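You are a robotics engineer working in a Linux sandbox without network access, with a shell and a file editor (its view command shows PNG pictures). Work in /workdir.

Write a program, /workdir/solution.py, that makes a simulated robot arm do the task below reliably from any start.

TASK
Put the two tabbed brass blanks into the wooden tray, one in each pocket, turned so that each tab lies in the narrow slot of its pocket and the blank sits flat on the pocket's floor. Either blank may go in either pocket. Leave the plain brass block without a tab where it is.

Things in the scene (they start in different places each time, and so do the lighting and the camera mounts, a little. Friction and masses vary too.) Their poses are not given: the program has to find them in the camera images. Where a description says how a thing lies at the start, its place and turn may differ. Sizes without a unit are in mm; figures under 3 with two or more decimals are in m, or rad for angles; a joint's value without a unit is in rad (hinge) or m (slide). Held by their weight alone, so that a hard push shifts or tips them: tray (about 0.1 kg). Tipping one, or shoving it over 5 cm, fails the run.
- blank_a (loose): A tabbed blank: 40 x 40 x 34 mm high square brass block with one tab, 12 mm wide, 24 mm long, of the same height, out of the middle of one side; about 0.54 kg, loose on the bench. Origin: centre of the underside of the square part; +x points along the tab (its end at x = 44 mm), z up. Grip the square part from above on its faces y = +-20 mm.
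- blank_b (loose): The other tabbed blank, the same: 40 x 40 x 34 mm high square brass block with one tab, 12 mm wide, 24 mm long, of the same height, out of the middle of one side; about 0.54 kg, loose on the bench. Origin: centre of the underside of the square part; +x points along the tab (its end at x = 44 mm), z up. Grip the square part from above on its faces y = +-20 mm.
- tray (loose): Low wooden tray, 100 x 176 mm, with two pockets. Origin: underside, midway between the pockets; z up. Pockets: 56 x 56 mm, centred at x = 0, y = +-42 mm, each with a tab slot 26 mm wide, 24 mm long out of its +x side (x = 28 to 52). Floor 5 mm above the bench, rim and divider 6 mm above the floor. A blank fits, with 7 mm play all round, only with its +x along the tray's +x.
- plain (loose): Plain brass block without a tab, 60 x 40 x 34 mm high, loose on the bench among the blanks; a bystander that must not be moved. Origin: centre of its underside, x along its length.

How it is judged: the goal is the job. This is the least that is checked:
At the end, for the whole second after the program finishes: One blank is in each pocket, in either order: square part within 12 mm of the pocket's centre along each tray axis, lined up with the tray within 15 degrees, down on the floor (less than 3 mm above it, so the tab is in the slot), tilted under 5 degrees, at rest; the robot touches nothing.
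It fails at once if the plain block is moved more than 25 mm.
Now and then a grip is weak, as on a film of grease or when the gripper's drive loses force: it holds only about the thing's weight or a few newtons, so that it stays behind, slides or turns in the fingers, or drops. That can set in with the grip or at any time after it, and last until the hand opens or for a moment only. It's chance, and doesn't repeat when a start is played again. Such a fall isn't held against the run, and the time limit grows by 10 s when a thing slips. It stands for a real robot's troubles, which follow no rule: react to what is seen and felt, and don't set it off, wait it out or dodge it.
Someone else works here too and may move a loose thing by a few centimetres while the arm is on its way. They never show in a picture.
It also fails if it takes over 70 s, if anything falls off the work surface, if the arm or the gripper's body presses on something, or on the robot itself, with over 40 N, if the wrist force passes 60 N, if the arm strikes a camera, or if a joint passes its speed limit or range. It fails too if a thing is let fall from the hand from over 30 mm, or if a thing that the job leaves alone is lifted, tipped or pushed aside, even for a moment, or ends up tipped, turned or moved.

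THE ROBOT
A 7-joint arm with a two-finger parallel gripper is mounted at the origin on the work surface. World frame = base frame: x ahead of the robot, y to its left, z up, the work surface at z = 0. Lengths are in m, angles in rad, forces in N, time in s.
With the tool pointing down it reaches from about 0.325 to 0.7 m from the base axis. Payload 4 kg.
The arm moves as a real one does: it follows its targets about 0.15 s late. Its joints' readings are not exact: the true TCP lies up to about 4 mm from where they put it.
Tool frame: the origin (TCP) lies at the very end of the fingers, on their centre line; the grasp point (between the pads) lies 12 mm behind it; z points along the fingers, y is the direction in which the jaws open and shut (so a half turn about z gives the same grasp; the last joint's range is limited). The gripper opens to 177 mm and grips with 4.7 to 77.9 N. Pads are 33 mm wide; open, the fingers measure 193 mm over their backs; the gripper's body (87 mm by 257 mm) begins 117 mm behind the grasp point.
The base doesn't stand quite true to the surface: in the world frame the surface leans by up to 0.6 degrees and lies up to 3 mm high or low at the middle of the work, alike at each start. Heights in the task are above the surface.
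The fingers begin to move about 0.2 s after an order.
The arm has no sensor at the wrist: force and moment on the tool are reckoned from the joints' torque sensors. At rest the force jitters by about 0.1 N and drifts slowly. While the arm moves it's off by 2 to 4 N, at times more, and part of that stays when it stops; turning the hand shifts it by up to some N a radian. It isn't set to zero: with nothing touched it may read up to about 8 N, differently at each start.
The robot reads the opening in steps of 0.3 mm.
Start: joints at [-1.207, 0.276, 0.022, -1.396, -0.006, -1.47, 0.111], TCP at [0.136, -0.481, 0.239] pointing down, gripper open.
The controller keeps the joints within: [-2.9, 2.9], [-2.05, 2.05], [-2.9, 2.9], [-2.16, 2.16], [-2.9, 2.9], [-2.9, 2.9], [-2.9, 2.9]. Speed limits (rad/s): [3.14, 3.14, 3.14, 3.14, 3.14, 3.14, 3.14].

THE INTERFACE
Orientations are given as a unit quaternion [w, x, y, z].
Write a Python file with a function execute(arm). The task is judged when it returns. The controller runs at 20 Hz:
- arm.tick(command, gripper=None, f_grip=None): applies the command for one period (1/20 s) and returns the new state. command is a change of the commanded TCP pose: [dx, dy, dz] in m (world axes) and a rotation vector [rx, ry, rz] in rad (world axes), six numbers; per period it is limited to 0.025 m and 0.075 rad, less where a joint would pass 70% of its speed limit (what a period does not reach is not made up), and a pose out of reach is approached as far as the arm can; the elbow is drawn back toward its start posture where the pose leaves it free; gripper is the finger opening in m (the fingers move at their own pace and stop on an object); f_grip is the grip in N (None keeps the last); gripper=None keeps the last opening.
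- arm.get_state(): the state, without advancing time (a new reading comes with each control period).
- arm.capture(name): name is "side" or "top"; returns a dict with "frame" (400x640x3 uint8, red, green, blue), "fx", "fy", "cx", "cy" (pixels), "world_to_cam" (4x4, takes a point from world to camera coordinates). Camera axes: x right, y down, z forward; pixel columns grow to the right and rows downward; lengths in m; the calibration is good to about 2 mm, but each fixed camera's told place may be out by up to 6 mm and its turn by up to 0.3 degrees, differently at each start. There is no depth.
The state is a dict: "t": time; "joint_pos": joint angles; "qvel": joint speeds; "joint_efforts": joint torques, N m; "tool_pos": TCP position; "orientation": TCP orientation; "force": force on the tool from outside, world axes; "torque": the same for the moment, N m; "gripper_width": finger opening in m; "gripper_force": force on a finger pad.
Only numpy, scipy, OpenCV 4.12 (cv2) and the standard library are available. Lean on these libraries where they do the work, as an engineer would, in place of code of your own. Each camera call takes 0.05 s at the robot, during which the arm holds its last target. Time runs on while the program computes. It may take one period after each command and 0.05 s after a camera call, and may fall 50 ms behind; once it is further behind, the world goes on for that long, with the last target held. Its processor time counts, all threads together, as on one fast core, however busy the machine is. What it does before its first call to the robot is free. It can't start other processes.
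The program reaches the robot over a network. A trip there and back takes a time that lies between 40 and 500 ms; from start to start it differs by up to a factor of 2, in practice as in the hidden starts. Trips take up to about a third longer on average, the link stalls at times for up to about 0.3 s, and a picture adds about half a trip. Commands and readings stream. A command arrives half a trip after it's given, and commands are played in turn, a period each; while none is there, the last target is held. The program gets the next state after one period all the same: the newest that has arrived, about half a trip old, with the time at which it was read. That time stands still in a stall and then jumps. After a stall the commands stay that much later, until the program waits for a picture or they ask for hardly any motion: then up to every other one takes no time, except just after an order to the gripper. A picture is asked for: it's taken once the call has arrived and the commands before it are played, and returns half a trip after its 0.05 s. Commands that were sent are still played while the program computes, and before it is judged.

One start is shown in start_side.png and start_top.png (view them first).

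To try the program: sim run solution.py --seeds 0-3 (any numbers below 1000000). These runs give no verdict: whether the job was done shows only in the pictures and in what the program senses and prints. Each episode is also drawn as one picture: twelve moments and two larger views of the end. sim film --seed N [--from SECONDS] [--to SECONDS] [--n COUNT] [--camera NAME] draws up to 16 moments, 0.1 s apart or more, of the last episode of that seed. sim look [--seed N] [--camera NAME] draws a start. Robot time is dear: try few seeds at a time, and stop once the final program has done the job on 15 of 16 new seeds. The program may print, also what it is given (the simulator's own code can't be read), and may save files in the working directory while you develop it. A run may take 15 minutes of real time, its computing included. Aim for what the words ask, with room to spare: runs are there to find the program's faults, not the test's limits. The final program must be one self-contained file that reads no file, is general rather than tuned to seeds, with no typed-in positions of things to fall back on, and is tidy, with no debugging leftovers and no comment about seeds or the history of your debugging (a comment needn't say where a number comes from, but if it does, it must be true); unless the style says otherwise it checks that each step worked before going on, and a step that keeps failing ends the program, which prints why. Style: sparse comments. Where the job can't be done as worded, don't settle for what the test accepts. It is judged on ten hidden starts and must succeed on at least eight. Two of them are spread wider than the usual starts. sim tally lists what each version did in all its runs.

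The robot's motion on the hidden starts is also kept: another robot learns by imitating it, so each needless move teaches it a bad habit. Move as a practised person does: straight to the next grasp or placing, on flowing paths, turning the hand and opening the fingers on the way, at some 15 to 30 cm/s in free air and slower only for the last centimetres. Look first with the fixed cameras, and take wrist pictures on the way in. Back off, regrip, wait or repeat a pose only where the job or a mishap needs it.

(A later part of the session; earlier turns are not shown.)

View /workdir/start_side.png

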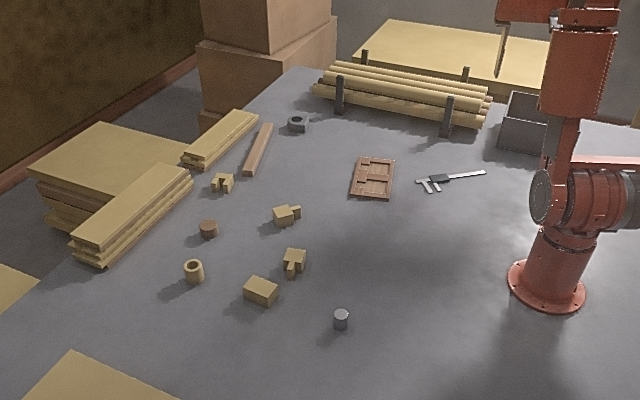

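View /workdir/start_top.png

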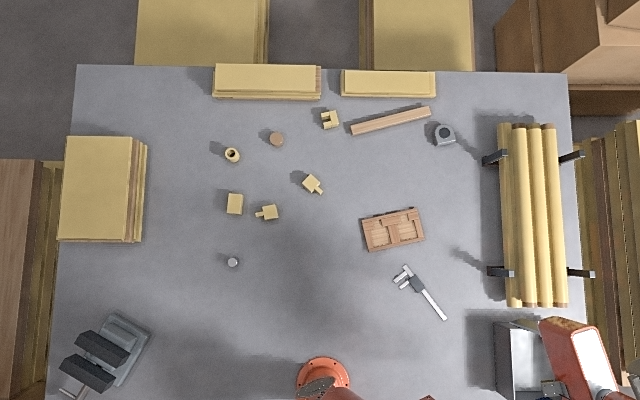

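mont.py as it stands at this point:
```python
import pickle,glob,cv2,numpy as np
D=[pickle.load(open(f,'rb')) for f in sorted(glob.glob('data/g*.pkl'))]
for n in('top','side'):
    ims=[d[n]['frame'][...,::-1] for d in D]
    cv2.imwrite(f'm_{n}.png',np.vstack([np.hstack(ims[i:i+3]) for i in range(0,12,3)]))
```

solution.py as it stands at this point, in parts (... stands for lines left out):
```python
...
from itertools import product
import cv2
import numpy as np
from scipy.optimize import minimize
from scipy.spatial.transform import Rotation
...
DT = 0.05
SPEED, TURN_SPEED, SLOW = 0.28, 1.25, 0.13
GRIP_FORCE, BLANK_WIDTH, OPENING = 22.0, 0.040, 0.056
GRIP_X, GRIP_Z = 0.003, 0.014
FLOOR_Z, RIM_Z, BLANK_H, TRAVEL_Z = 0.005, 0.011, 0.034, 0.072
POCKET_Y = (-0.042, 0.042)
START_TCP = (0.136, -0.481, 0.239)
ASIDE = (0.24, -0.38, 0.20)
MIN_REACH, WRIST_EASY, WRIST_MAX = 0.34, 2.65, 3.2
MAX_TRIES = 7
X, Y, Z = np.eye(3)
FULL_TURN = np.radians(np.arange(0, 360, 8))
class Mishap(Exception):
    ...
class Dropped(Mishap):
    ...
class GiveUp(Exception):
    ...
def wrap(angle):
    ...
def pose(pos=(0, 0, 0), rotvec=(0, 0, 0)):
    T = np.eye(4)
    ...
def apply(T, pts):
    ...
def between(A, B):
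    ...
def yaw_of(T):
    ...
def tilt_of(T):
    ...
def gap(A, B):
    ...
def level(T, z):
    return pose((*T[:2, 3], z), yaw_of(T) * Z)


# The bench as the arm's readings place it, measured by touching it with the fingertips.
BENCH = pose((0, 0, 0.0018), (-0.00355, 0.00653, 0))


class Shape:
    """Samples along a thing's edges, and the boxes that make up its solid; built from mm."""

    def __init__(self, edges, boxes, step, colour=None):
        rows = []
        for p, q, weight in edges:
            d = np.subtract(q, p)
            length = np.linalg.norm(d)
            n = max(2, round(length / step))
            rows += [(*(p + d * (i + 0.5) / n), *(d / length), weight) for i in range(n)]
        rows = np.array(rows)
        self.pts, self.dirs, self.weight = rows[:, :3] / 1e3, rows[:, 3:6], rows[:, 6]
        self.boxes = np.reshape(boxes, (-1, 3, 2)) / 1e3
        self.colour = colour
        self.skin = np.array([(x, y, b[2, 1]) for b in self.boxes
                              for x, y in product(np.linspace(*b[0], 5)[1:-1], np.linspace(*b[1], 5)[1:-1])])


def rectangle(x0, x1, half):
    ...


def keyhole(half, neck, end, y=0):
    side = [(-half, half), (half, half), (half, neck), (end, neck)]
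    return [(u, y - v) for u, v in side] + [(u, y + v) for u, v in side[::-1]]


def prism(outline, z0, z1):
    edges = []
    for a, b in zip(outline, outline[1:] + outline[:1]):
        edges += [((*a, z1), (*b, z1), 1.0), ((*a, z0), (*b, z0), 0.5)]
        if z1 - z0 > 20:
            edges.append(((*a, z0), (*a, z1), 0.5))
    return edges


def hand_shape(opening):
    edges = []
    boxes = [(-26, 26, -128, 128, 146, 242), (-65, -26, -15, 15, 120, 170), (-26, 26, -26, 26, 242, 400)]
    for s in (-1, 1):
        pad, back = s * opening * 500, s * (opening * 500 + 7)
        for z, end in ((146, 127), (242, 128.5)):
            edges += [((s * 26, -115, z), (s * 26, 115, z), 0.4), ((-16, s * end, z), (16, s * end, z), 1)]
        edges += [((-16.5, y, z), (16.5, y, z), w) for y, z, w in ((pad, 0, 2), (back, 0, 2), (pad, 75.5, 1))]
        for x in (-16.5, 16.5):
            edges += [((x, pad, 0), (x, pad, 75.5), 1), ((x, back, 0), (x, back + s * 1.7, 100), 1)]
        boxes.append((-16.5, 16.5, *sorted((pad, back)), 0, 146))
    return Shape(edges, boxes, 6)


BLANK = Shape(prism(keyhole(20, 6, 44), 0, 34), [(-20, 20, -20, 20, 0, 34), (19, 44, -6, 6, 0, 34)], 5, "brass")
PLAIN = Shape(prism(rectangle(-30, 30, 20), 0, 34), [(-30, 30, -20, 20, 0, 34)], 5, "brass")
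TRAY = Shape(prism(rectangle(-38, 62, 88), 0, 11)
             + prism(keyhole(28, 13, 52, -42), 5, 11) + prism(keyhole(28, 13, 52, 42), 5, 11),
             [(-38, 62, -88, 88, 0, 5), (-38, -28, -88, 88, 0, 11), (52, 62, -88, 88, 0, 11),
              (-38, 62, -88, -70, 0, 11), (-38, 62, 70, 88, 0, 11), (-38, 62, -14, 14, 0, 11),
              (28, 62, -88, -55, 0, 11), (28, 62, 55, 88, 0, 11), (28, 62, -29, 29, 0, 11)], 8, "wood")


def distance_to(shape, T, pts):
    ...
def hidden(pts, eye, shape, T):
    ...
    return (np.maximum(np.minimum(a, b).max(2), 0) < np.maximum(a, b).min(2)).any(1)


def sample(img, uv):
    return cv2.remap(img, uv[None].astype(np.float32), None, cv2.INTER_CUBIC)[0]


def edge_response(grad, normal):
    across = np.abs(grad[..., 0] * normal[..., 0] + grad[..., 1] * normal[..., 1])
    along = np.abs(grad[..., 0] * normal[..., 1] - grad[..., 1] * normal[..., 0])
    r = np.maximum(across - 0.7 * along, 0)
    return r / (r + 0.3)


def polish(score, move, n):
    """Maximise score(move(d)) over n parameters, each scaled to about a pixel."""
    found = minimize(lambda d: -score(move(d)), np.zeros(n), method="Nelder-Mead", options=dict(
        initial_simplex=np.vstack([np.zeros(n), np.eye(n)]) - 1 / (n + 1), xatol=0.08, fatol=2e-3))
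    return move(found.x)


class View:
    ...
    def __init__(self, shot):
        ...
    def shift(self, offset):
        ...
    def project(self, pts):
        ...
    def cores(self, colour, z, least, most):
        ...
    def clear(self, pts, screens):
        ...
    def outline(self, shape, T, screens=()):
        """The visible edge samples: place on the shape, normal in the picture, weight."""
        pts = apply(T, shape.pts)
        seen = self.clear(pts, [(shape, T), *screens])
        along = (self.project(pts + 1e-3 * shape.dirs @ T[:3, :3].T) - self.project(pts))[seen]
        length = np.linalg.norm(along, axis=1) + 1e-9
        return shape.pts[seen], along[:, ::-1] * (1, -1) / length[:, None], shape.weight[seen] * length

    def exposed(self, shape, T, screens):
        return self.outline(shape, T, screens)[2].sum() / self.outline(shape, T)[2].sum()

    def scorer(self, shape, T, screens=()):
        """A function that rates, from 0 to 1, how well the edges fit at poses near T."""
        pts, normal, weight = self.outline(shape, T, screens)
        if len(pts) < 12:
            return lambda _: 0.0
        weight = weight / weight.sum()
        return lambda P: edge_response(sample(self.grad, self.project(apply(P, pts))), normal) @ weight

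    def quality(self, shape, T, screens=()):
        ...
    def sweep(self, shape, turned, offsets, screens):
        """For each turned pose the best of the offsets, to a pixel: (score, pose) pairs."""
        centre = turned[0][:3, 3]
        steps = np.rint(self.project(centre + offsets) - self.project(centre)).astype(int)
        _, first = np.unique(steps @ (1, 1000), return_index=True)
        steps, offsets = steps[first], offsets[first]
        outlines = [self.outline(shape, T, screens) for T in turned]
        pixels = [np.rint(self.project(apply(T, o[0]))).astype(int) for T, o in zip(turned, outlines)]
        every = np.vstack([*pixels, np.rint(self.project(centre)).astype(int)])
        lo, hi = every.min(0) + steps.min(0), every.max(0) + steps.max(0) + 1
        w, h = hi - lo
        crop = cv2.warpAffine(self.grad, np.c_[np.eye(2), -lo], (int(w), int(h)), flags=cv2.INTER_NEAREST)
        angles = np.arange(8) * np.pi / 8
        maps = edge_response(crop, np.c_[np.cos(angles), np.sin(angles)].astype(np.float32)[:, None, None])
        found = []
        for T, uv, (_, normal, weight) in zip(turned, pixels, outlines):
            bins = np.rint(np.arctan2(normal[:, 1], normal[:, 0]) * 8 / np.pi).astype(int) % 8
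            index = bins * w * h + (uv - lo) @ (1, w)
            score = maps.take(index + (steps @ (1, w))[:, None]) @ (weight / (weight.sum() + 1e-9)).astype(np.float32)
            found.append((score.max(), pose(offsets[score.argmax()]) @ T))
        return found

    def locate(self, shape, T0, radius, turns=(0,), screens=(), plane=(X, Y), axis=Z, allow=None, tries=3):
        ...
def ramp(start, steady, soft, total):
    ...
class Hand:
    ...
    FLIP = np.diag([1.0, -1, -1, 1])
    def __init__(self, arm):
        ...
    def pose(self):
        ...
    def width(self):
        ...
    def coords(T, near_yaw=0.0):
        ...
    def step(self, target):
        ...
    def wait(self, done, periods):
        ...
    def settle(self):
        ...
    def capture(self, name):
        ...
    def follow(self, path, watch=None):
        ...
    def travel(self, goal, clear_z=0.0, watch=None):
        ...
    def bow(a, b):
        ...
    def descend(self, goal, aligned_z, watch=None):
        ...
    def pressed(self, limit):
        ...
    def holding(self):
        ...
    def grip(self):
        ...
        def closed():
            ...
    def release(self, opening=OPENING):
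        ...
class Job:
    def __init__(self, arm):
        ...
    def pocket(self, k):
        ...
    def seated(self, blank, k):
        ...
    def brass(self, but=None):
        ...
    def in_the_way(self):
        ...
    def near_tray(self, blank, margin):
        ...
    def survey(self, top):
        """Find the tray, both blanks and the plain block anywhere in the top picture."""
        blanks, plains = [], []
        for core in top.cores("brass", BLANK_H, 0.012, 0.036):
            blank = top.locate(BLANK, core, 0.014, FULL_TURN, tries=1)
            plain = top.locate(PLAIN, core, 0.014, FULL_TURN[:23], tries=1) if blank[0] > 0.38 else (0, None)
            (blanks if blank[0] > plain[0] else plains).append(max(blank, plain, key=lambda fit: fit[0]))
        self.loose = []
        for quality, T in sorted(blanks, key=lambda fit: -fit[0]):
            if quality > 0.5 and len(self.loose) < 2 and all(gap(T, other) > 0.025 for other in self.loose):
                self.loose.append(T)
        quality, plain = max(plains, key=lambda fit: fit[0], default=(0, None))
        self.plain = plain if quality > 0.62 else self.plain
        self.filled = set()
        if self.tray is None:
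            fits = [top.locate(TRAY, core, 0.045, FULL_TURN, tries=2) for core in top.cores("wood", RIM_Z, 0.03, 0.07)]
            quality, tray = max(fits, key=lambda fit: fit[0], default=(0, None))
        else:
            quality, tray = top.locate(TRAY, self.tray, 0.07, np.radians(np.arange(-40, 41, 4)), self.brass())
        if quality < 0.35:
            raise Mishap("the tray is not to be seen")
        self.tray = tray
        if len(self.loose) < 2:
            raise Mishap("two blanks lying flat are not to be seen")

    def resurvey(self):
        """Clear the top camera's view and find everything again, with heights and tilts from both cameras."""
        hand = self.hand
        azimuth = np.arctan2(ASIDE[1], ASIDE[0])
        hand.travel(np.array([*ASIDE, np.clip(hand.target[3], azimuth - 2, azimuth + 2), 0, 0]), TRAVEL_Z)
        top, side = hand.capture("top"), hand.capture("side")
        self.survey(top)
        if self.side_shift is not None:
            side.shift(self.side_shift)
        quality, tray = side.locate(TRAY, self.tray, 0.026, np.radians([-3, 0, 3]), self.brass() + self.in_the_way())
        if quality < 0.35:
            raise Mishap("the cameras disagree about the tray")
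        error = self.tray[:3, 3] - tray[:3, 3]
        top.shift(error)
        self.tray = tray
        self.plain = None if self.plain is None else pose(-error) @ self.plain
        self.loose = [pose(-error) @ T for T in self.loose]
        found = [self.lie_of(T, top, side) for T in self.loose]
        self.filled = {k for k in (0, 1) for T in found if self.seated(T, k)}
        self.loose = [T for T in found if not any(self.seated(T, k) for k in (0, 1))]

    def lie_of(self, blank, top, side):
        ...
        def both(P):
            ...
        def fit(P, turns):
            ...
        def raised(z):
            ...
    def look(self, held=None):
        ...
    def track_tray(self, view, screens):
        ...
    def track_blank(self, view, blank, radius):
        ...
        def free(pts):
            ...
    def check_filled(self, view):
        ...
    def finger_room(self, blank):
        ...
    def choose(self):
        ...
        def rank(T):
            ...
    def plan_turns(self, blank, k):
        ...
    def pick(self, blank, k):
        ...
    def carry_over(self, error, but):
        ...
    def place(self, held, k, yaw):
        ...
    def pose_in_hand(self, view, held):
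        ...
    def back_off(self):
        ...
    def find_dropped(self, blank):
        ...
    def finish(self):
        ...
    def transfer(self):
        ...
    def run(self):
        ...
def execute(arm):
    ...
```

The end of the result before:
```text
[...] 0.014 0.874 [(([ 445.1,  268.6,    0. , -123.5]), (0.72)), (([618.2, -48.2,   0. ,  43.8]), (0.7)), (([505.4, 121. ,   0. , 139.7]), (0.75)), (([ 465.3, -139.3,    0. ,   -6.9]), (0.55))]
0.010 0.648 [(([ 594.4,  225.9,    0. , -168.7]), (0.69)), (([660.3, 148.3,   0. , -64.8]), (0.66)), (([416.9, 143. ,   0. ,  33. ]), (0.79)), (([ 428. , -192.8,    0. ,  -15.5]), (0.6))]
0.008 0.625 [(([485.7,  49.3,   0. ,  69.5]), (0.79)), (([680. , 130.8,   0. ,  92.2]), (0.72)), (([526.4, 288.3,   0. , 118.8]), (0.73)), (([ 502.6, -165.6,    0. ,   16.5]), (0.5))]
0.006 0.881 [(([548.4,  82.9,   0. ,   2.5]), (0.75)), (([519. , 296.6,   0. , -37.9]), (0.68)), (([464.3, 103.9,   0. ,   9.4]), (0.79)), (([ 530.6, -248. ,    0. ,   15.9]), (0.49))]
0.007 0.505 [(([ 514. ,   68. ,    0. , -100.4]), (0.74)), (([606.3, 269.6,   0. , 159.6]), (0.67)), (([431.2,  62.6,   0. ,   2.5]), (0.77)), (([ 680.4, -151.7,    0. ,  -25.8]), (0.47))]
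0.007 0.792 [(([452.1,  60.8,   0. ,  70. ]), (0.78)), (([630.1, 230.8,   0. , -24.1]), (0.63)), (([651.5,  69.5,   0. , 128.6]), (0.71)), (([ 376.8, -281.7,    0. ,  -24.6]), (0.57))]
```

```bash
cd /workdir; cat > t7.py <<'E'
import pickle,glob,time
from solution import *
np.set_printoptions(precision=1,suppress=True,linewidth=150)
def ps(T): return np.r_[T[:2,3]*1e3,np.degrees(yaw_of(T))]
class A:
    def get_state(s): return D[0]['s']
D=[pickle.load(open(f,'rb')) for f in sorted(glob.glob('data/g*.pkl'))]
rng=np.random.default_rng(0)
out={'top':[],'side':[]};GT=[]
for d in D:
    j=Job(A());v=View(d['top']);j.survey(v);s=View(d['side'])
    print('blank diff',[ps(s.locate(sh,T,.028,(0,.05,-.05))[1])-ps(T) for sh,T in j.brass()])
    b=[]
    for n,w in(('top',v),('side',s)):
        T0=w.locate(TRAY,j.tray,.028,np.radians(np.arange(-8,9,1)))[1]
        R=[]
        for i in range(80):
            P=pose((*rng.uniform(-.011,.011,2),0))@T0@pose(rotvec=Z*rng.uniform(-.06,.06))
            P=polish(w.scorer(TRAY,P),lambda d:pose((*d[:2]*.002,0))@P@pose(rotvec=Z*d[2]*.02),3);R.append((w.quality(TRAY,P),P))
        R.sort(key=lambda r:-r[0]);B=R[0][1];b.append(B)
        sec=next(r for r in R if gap(r[1],B)>.003)
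        print('  ',n,'%.2f %.2f'%(R[0][0],sec[0]),ps(B),ps(sec[1])-ps(B),'locate err',ps(T0)-ps(B))
        c=(w.project(B[:3,3])-(45,32)).astype(int)
        im=cv2.resize(cv2.getRectSubPix(d[n]['frame'],(90,64),(c[0]+44.5,c[1]+31.5))[...,::-1],None,fx=5,fy=5,interpolation=cv2.INTER_CUBIC)
        for u in w.project(apply(B,w.outline(TRAY,B)[0])): cv2.circle(im,tuple(((u-c+.5)*5).astype(int)),1,(0,255,0),-1)
        out[n].append(im)
    print('   tray diff',ps(b[1])-ps(b[0]));GT.append(b)
pickle.dump(GT,open('data/gt.pk','wb'))
o=out['side']
cv2.imwrite('z.png',np.vstack([np.hstack(o[i:i+4]) for i in(0,4,8)]+[np.hstack(out['top'][i:i+4]) for i in(4,8)]))
E
python3 t7.py | sed 's/array//g;s/np.float64//g'
```

View /workdir/z.png

```text
blank diff [([ 2.8, -6.5, -0.5]), ([ 4.5, -8.7, -0.4]), ([ 1.5, -6.8, -1.2])]
   top 0.55 0.52 [443.  -73.2  26.3] [ 4.8  3.2 -0.6] locate err [-0.1  0.1 -0. ]
   side 0.63 0.57 [444.6 -80.2  24.7] [3.5 0.5 3.1] locate err [ 0.   0.  -0.1]
   tray diff [ 1.6 -7.  -1.6]
blank diff [([-9.8,  4.6,  0.7]), ([-8.7,  4.4,  0.9]), ([-11.9,   4.3,   1.7])]
   top 0.63 0.59 [ 499.2 -309.2  -27.6] [-8.1  4.3 -0. ] locate err [-0.  -0.  -0.1]
   side 0.73 0.71 [ 489.8 -295.6  -28.1] [-2.6  1.6 -2.2] locate err [ 0.1 -0.  -0. ]
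   tray diff [-9.4 13.6 -0.6]
blank diff [([1.6, 1.6, 0.9]), ([1.3, 1.1, 2. ]), ([0.2, 1.9, 1.2])]
   top 0.52 0.51 [ 405.9 -310.2    3.8] [-0.6  5.7  0.2] locate err [ 2.  -0.2  1.1]
   side 0.62 0.61 [ 404.5 -310.4    4.8] [5.  0.2 0.1] locate err [ 4.9  0.5 -0.1]
   tray diff [-1.4 -0.2  1. ]
blank diff [([-0.4,  7.6, -1.2]), ([-1. ,  5.6, -0.8]), ([0.6, 6.6, 0.2])]
   top 0.59 0.58 [ 526.3 -158.1  -24.1] [-7.1  3.2  0.4] locate err [ 0.1 -0.1  0.1]
   side 0.64 0.62 [ 525.6 -148.1  -22.5] [-6.   4.6 -0.5] locate err [-0.   0.1 -0.1]
   tray diff [-0.7 10.   1.6]
blank diff [([2. , 5.2, 0.9]), ([ 0.6,  6.6, -0.3]), ([ 0.2,  9.2, -1.2])]
   top 0.61 0.56 [ 506.8 -231.7  -24.4] [-7.6  4.4  0.3] locate err [-0.1 -0.   0.2]
   side 0.62 0.60 [ 508.9 -221.   -23.5] [-3.5 10.1 -0.5] locate err [-0.5  0.1  0.3]
   tray diff [ 2.1 10.7  0.8]
blank diff [([-0.2,  0.6,  0.3]), ([-0.2,  0.3, -0.2]), ([0.7, 0.7, 0.5])]
   top 0.45 0.45 [ 627.1 -202.6  -12.8] [ 3.9 -0.3  3.4] locate err [-0.2  0.1  0.2]
   side 0.62 0.54 [ 633.4 -198.4  -11.9] [1.2 3.7 0.4] locate err [-0.1 -0.1  0.1]
   tray diff [6.3 4.2 0.9]
blank diff [([ 2.8,  3.1, -0. ]), ([ 1.8,  1.3, -3.1]), ([ 2.7,  1.6, -1. ])]
   top 0.55 0.51 [ 465.2 -139.4   -6.9] [ 0.6  4.7 -0.8] locate err [-0.   0.1  0.1]
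   side 0.67 0.58 [ 465.2 -134.2   -8.1] [-6.3  1.4  0.7] locate err [-0.1  0.3  0. ]
   tray diff [-0.   5.1 -1.1]
blank diff [([ 3.3,  5.3, -0.6]), ([ 5.1,  6.8, -0.3]), ([ 2.8,  5.6, -1. ])]
   top 0.60 0.56 [ 428.1 -192.7  -15.3] [-8.6  2.8 -0.4] locate err [-0.1  0.  -0. ]
   side 0.67 0.64 [ 430.4 -186.2  -16.2] [-4.   1.6 -3. ] locate err [ 0.  -0.   0.1]
   tray diff [ 2.3  6.6 -0.9]
blank diff [([-8.2, 13.2,  0.9]), ([-11.3,  13.3,  -0.4]), ([-10.1,  10. ,   0.6])]
   top 0.50 0.50 [ 502.6 -165.6   16.3] [-9.2 -3.9 -0.5] locate err [-0.   0.   0.1]
   side 0.56 0.54 [ 488.2 -148.6   15.9] [5.  1.5 1.5] locate err [-0.1  0.  -0.1]
   tray diff [-14.5  17.   -0.5]
blank diff [([-3.6, -4.9,  0.7]), ([-3.3, -3.7, -1.9]), ([-2.5, -5.1, -0.5])]
   top 0.49 0.49 [ 533.1 -255.8   16.7] [-2.5  7.8 -0.7] locate err [-2.5  7.7 -0.6]
   side 0.52 0.52 [ 530.6 -261.4   16. ] [-3.9 13.2  0.6] locate err [ 0.1 -0.  -0. ]
   tray diff [-2.5 -5.6 -0.7]
blank diff [([-3.2, 10.8,  0.8]), ([-3.1,  9.6,  1.6]), ([-2.3,  9.5,  0.7])]
   top 0.54 0.52 [ 683.6 -159.6  -20.2] [-6.1 10.9 -0.2] locate err [-6.1 10.9 -0.2]
   side 0.58 0.55 [ 679.2 -143.8  -20.5] [-2.7  2.8 -2.9] locate err [0.1 0.  0. ]
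   tray diff [-4.4 15.8 -0.2]
blank diff [([12.7, -1.4,  1.1]), ([13.2, -0. , -0.2]), ([13.4,  0.3, -3.3])]
   top 0.62 0.58 [ 378.5 -282.5  -26.7] [-3.8  2.4  0.7] locate err [ 0. -0. -0.]
   side 0.70 0.67 [ 390.8 -282.5  -26.6] [ 2.7  1.4 -1.6] locate err [ 0.3 -0.1  0.2]
   tray diff [12.2 -0.   0.1]
```

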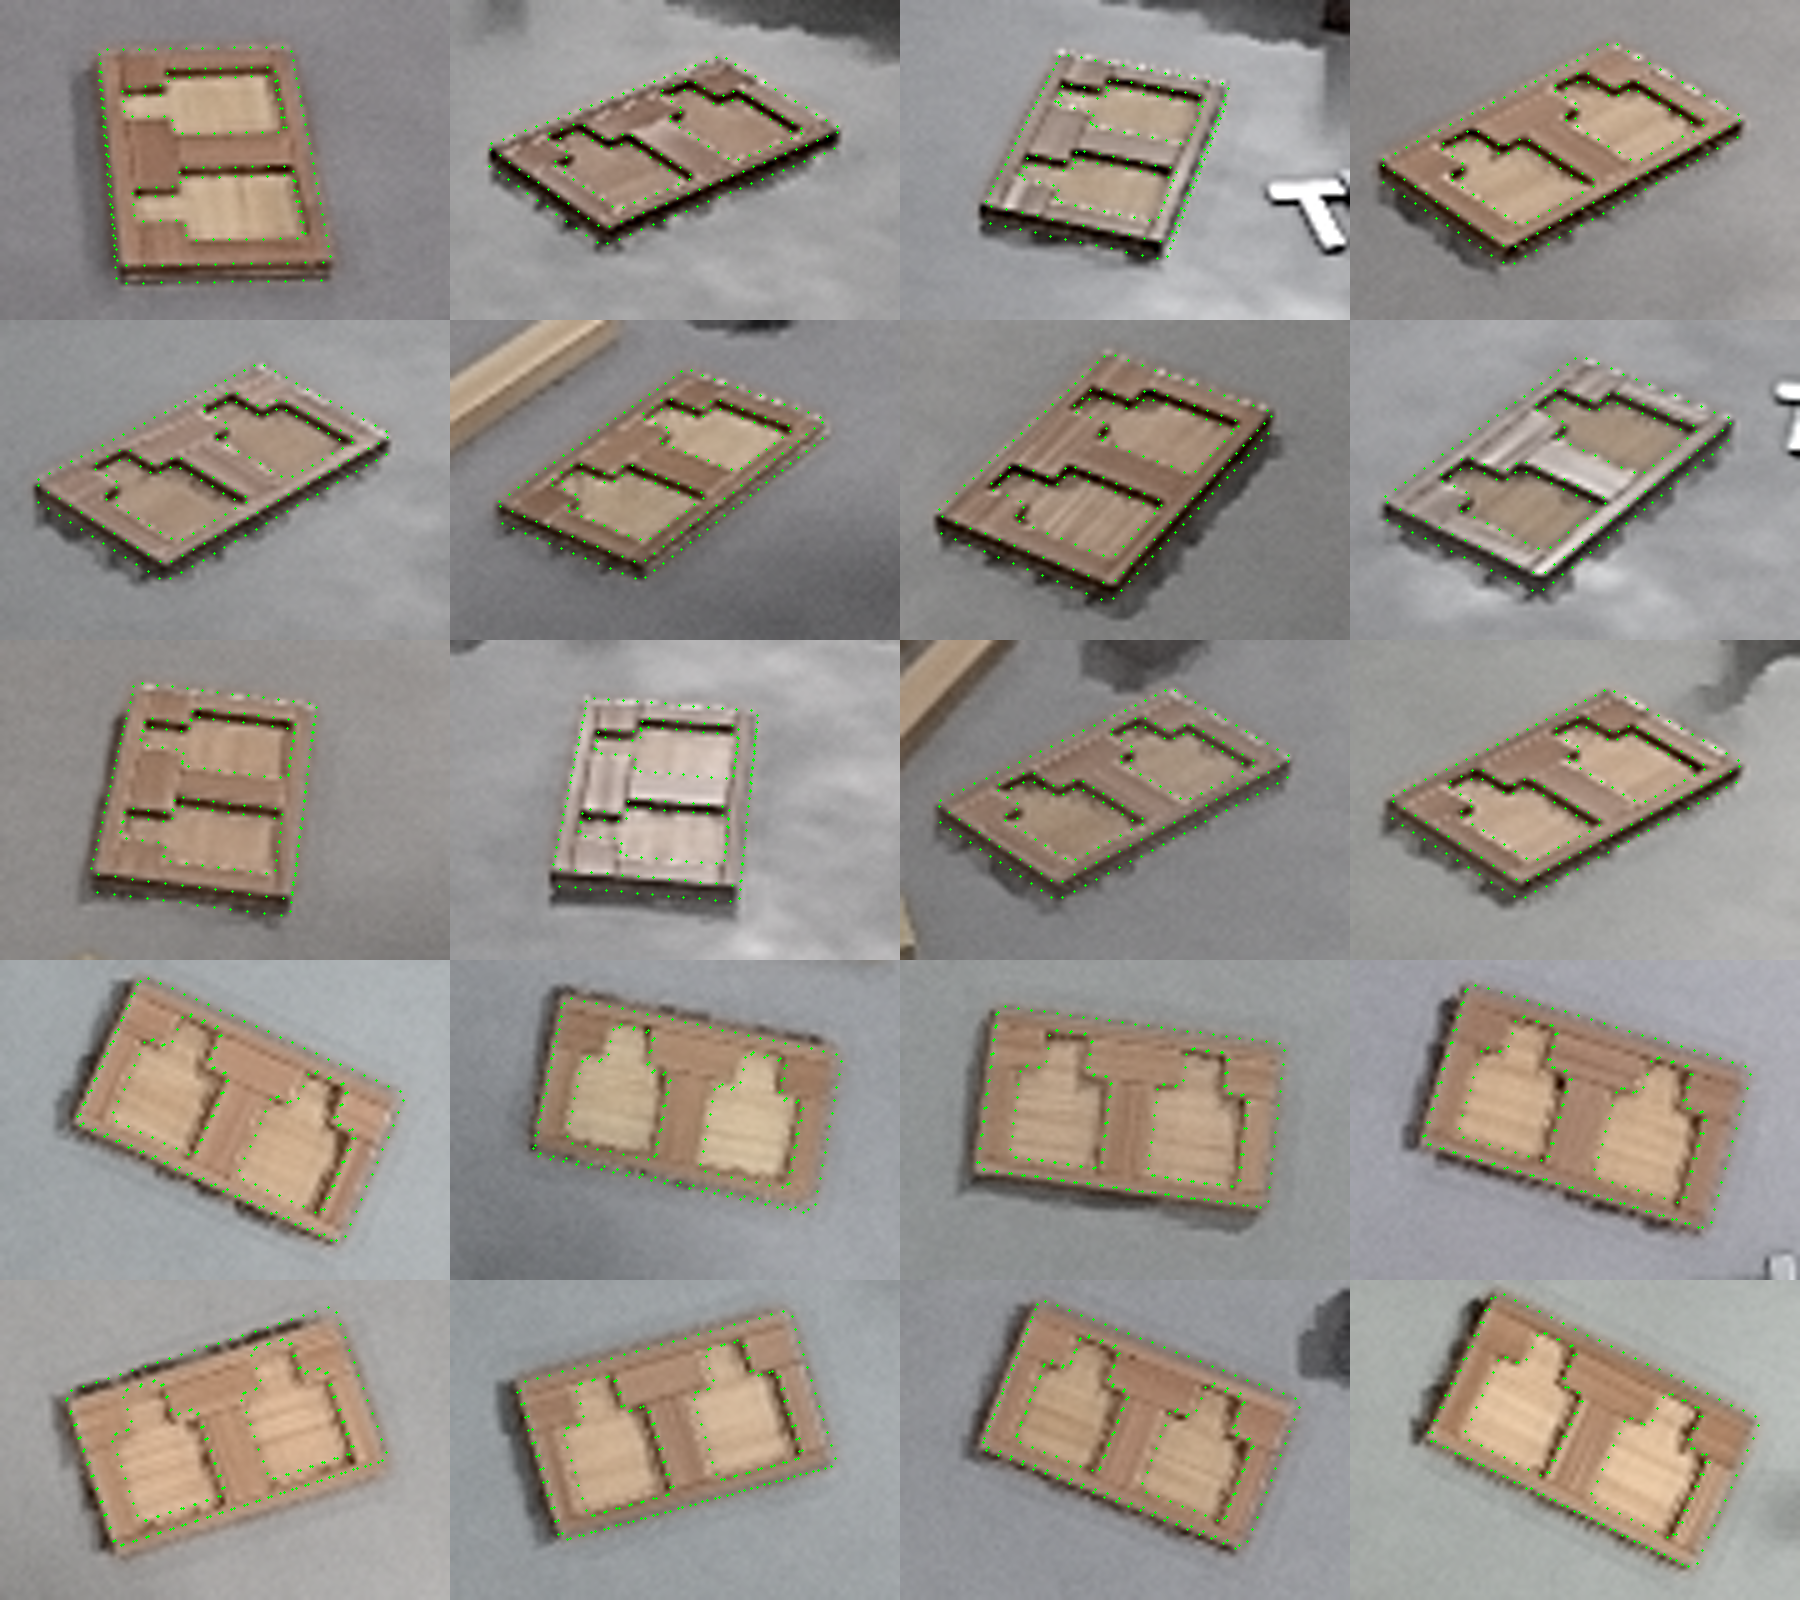

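```bash
cd /workdir; python3 - <<'E'
s=open('solution.py').read()
def rep(a,b):
    global s
    assert s.count(a)==1,a
    s=s.replace(a,b)
rep('''    """Samples along a thing's edges, and the boxes that make up its solid; built from mm."""

    def __init__(self, edges, boxes, step, colour=None):
        rows = []
        for p, q, weight in edges:''','''    """Samples along a thing's edges, and the boxes that make up its solid; built from mm.

    An edge is (from, to, weight, wall): wall is +1 or -1 if a darker wall runs up or down from it, else 0.
    """

    def __init__(self, edges, boxes, step, colour=None, contrast=0.3):
        rows = []
        for p, q, weight, wall in edges:''')
rep('*(d / length), weight) for','*(d / length), weight, wall) for')
rep('self.pts, self.dirs, self.weight = rows[:, :3] / 1e3, rows[:, 3:6], rows[:, 6]','self.pts, self.dirs, self.weight, self.wall = rows[:, :3] / 1e3, rows[:, 3:6], rows[:, 6], rows[:, 7]')
rep('self.colour = colour\n','self.colour, self.contrast = colour, contrast\n')
rep('def prism(outline, z0, z1):','def prism(outline, z0, z1, foot=0):')
rep('((*a, z1), (*b, z1), 1.0), ((*a, z0), (*b, z0), 0.5)]','((*a, z1), (*b, z1), 1.0, -1), ((*a, z0), (*b, z0), 0.5 + 0.5 * foot, foot)]')
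rep('(*a, z1), 0.5))','(*a, z1), 0.5, 0))')
rep('return Shape(edges, boxes, 6)','return Shape([(*edge, 0) for edge in edges], boxes, 6)')
rep('-42), 5, 11) +','-42), 5, 11, 1) +');rep(' 42), 5, 11),',' 42), 5, 11, 1),')
rep('8, "wood")','8, "wood", 0.8)')
a=s.index('def edge_response');b=s.index('def polish')
s=s[:a]+'''def edge_response(grad, normal, signed, contrast):
    across = grad[..., 0] * normal[..., 0] + grad[..., 1] * normal[..., 1]
    along = np.abs(grad[..., 0] * normal[..., 1] - grad[..., 1] * normal[..., 0])
    r = np.maximum(np.where(signed, across, np.abs(across)) - 0.7 * along, 0)
    return r / (r + contrast)


'''+s[b:]
a=s.index('        """The visible edge samples');b=s.index('    def exposed')
s=s[:a]+'''        """The visible edge samples: place on the shape, normal in the picture, weight, and whether
        the normal is known to point to the brighter side."""
        pts = apply(T, shape.pts)
        seen = self.clear(pts, [(shape, T), *screens])
        pts, wall = pts[seen], shape.wall[seen]
        uv = self.project(pts)
        along = self.project(pts + 1e-3 * shape.dirs[seen] @ T[:3, :3].T) - uv
        length = np.linalg.norm(along, axis=1) + 1e-9
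        normal = along[:, ::-1] * (1, -1) / length[:, None]
        on_wall = pts + 0.005 * np.outer(wall, T[:3, 2])
        dark = ((self.project(on_wall) - uv) * normal).sum(1)
        signed = (np.abs(dark) > 0.2) & ~hidden(on_wall, self.eye, shape, T)
        normal[dark > 0] *= -1
        return shape.pts[seen], normal, shape.weight[seen] * length, signed

'''+s[b:]
rep('pts, normal, weight = self.outline(shape, T, screens)','pts, normal, weight, signed = self.outline(shape, T, screens)')
rep('''        return lambda P: edge_response(sample(self.grad, self.project(apply(P, pts))), normal) @ weight''','''        return lambda P: weight @ edge_response(
            sample(self.grad, self.project(apply(P, pts))), normal, signed, shape.contrast)''')
a=s.index('        angles = np.arange(8)');b=s.index('            index = bins')
s=s[:a]+'''        angles = np.arange(16) * np.pi / 8
        normals = np.c_[np.cos(angles), np.sin(angles)].astype(np.float32)[:, None, None]
        maps = edge_response(crop, normals, True, shape.contrast)
        maps = np.concatenate([maps + np.roll(maps, 8, 0), maps])
        found = []
        for T, uv, (_, normal, weight, signed) in zip(turned, pixels, outlines):
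            bins = np.rint(np.arctan2(normal[:, 1], normal[:, 0]) * 8 / np.pi).astype(int) % 16 + 16 * signed
'''+s[b:]
rep('''        if quality < 0.35:
            raise Mishap("the tray is not to''','''        if quality < 0.15:
            raise Mishap("the tray is not to''')
open('solution.py','w').write(s)
E
python3 t7.py | sed 's/array//g;s/np.float64//g'
```

```text
blank diff [([ 2.8, -6.5, -0.5]), ([ 4.5, -8.7, -0.4]), ([ 1.5, -6.8, -1.2])]
   top 0.33 0.31 [443.  -73.3  26.3] [ 4.9  3.1 -0.8] locate err [ 0.1 -0.1 -0. ]
   side 0.46 0.32 [444.6 -80.6  25.1] [-7.1 -3.6 -0.8] locate err [-0.   0.1  0. ]
   tray diff [ 1.6 -7.3 -1.3]
blank diff [([-9.8,  4.6,  0.7]), ([-8.7,  4.4,  0.9]), ([-11.9,   4.3,   1.7])]
   top 0.35 0.26 [ 499.  -308.6  -27.7] [-8.   3.9 -0.1] locate err [-0. -0.  0.]
   side 0.58 0.32 [ 489.5 -295.7  -27.9] [ 4.3 12.4  0.5] locate err [ 0.  -0.1  0. ]
   tray diff [-9.5 12.9 -0.2]
blank diff [([1.6, 1.6, 0.9]), ([1.3, 1.1, 2. ]), ([0.2, 1.9, 1.2])]
   top 0.31 0.28 [ 406.7 -308.5    5. ] [-2.9  1.3 -2.2] locate err [-1.2  0.2 -0.7]
   side 0.47 0.43 [ 409.3 -310.8    5. ] [-4.1 -0.5  0.4] locate err [-0.1 -0.  -0.1]
   tray diff [ 2.6 -2.3 -0.1]
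blank diff [([-0.4,  7.6, -1.2]), ([-1. ,  5.6, -0.8]), ([0.6, 6.6, 0.2])]
   top 0.37 0.30 [ 525.7 -157.6  -23.8] [2.6 7.4 0.4] locate err [-0.1  0.1  0.2]
   side 0.51 0.26 [ 525.8 -148.   -22.8] [ 5.4 13.7 -0.7] locate err [ 0.1 -0.1  0.2]
   tray diff [0.2 9.6 0.9]
blank diff [([2. , 5.2, 0.9]), ([ 0.6,  6.6, -0.3]), ([ 0.2,  9.2, -1.2])]
   top 0.33 0.29 [ 506.9 -231.1  -24.2] [ 3.4  7.1 -0.3] locate err [-0. -0.  0.]
   side 0.48 0.24 [ 509.  -220.4  -23.6] [ 5.8 14.  -0.8] locate err [ 0.  -0.1  0.1]
   tray diff [ 2.1 10.6  0.6]
blank diff [([-0.2,  0.6,  0.3]), ([-0.2,  0.3, -0.2]), ([0.7, 0.7, 0.5])]
   top 0.24 0.23 [ 633.8 -200.9  -12.5] [-2.7 -1.6  2.7] locate err [-2.5 -1.4  2.6]
   side 0.45 0.20 [ 633.3 -198.7  -11.8] [ -2.9 -13.8  -0. ] locate err [ 0.   0.  -0.1]
   tray diff [-0.5  2.2  0.8]
blank diff [([ 2.8,  3.1, -0. ]), ([ 1.8,  1.3, -3.1]), ([ 2.7,  1.6, -1. ])]
   top 0.33 0.31 [ 464.9 -138.5   -7. ] [-9.3  8.1  1. ] locate err [-0.1 -0.1  0.1]
   side 0.52 0.38 [ 465.3 -134.4   -7.9] [-8.6  1.1  1.3] locate err [-0.1 -0.   0.2]
   tray diff [ 0.4  4.1 -0.9]
blank diff [([ 3.3,  5.3, -0.6]), ([ 5.1,  6.8, -0.3]), ([ 2.8,  5.6, -1. ])]
   top 0.33 0.32 [ 428.  -192.   -15.4] [-8.5  3.   0.1] locate err [ 0.1 -0.   0. ]
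   side 0.52 0.38 [ 430.4 -185.6  -16. ] [-8.   2.3 -0.3] locate err [-0.  -0.1 -0.1]
   tray diff [ 2.4  6.4 -0.5]
blank diff [([-8.2, 13.2,  0.9]), ([-11.3,  13.3,  -0.4]), ([-10.1,  10. ,   0.6])]
   top 0.29 0.27 [ 502.6 -165.1   16.6] [-6.  -1.6 -1.2] locate err [ 0.   0.1 -0.1]
   side 0.41 0.39 [ 488.2 -148.6   15.9] [5.4 1.4 1.6] locate err [-0.2  0.2 -0. ]
   tray diff [-14.4  16.6  -0.7]
blank diff [([-3.6, -4.9,  0.7]), ([-3.3, -3.7, -1.9]), ([-2.5, -5.1, -0.5])]
   top 0.27 0.27 [ 533.7 -255.2   17.3] [0.7 2.9 1.1] locate err [-1.6  2.3 -1.1]
   side 0.40 0.31 [ 531.9 -260.6   17.6] [-6.5 -1.2 -0.4] locate err [-0.9  0.1 -1.3]
   tray diff [-1.8 -5.3  0.3]
blank diff [([-3.2, 10.8,  0.8]), ([-3.1,  9.6,  1.6]), ([-2.3,  9.7,  1.1])]
   top 0.31 0.30 [ 683.7 -159.   -20.2] [ 2.9  7.8 -0.1] locate err [ 0.1  0.2 -0.1]
   side 0.42 0.26 [ 679.2 -143.5  -20.5] [ 6.8 -2.9  0.3] locate err [ 0.1 -0.1  0.1]
   tray diff [-4.5 15.5 -0.3]
blank diff [([12.7, -1.4,  1.1]), ([13.2, -0. , -0.2]), ([13.4,  0.3, -3.3])]
   top 0.36 0.33 [ 379.2 -281.7  -26.8] [-4.3  2.   0.8] locate err [-0. -0.  0.]
   side 0.54 0.29 [ 391.2 -282.3  -26.4] [ 6.3 12.9 -0.4] locate err [ 0.  0. -0.]
   tray diff [12.  -0.7  0.4]
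```

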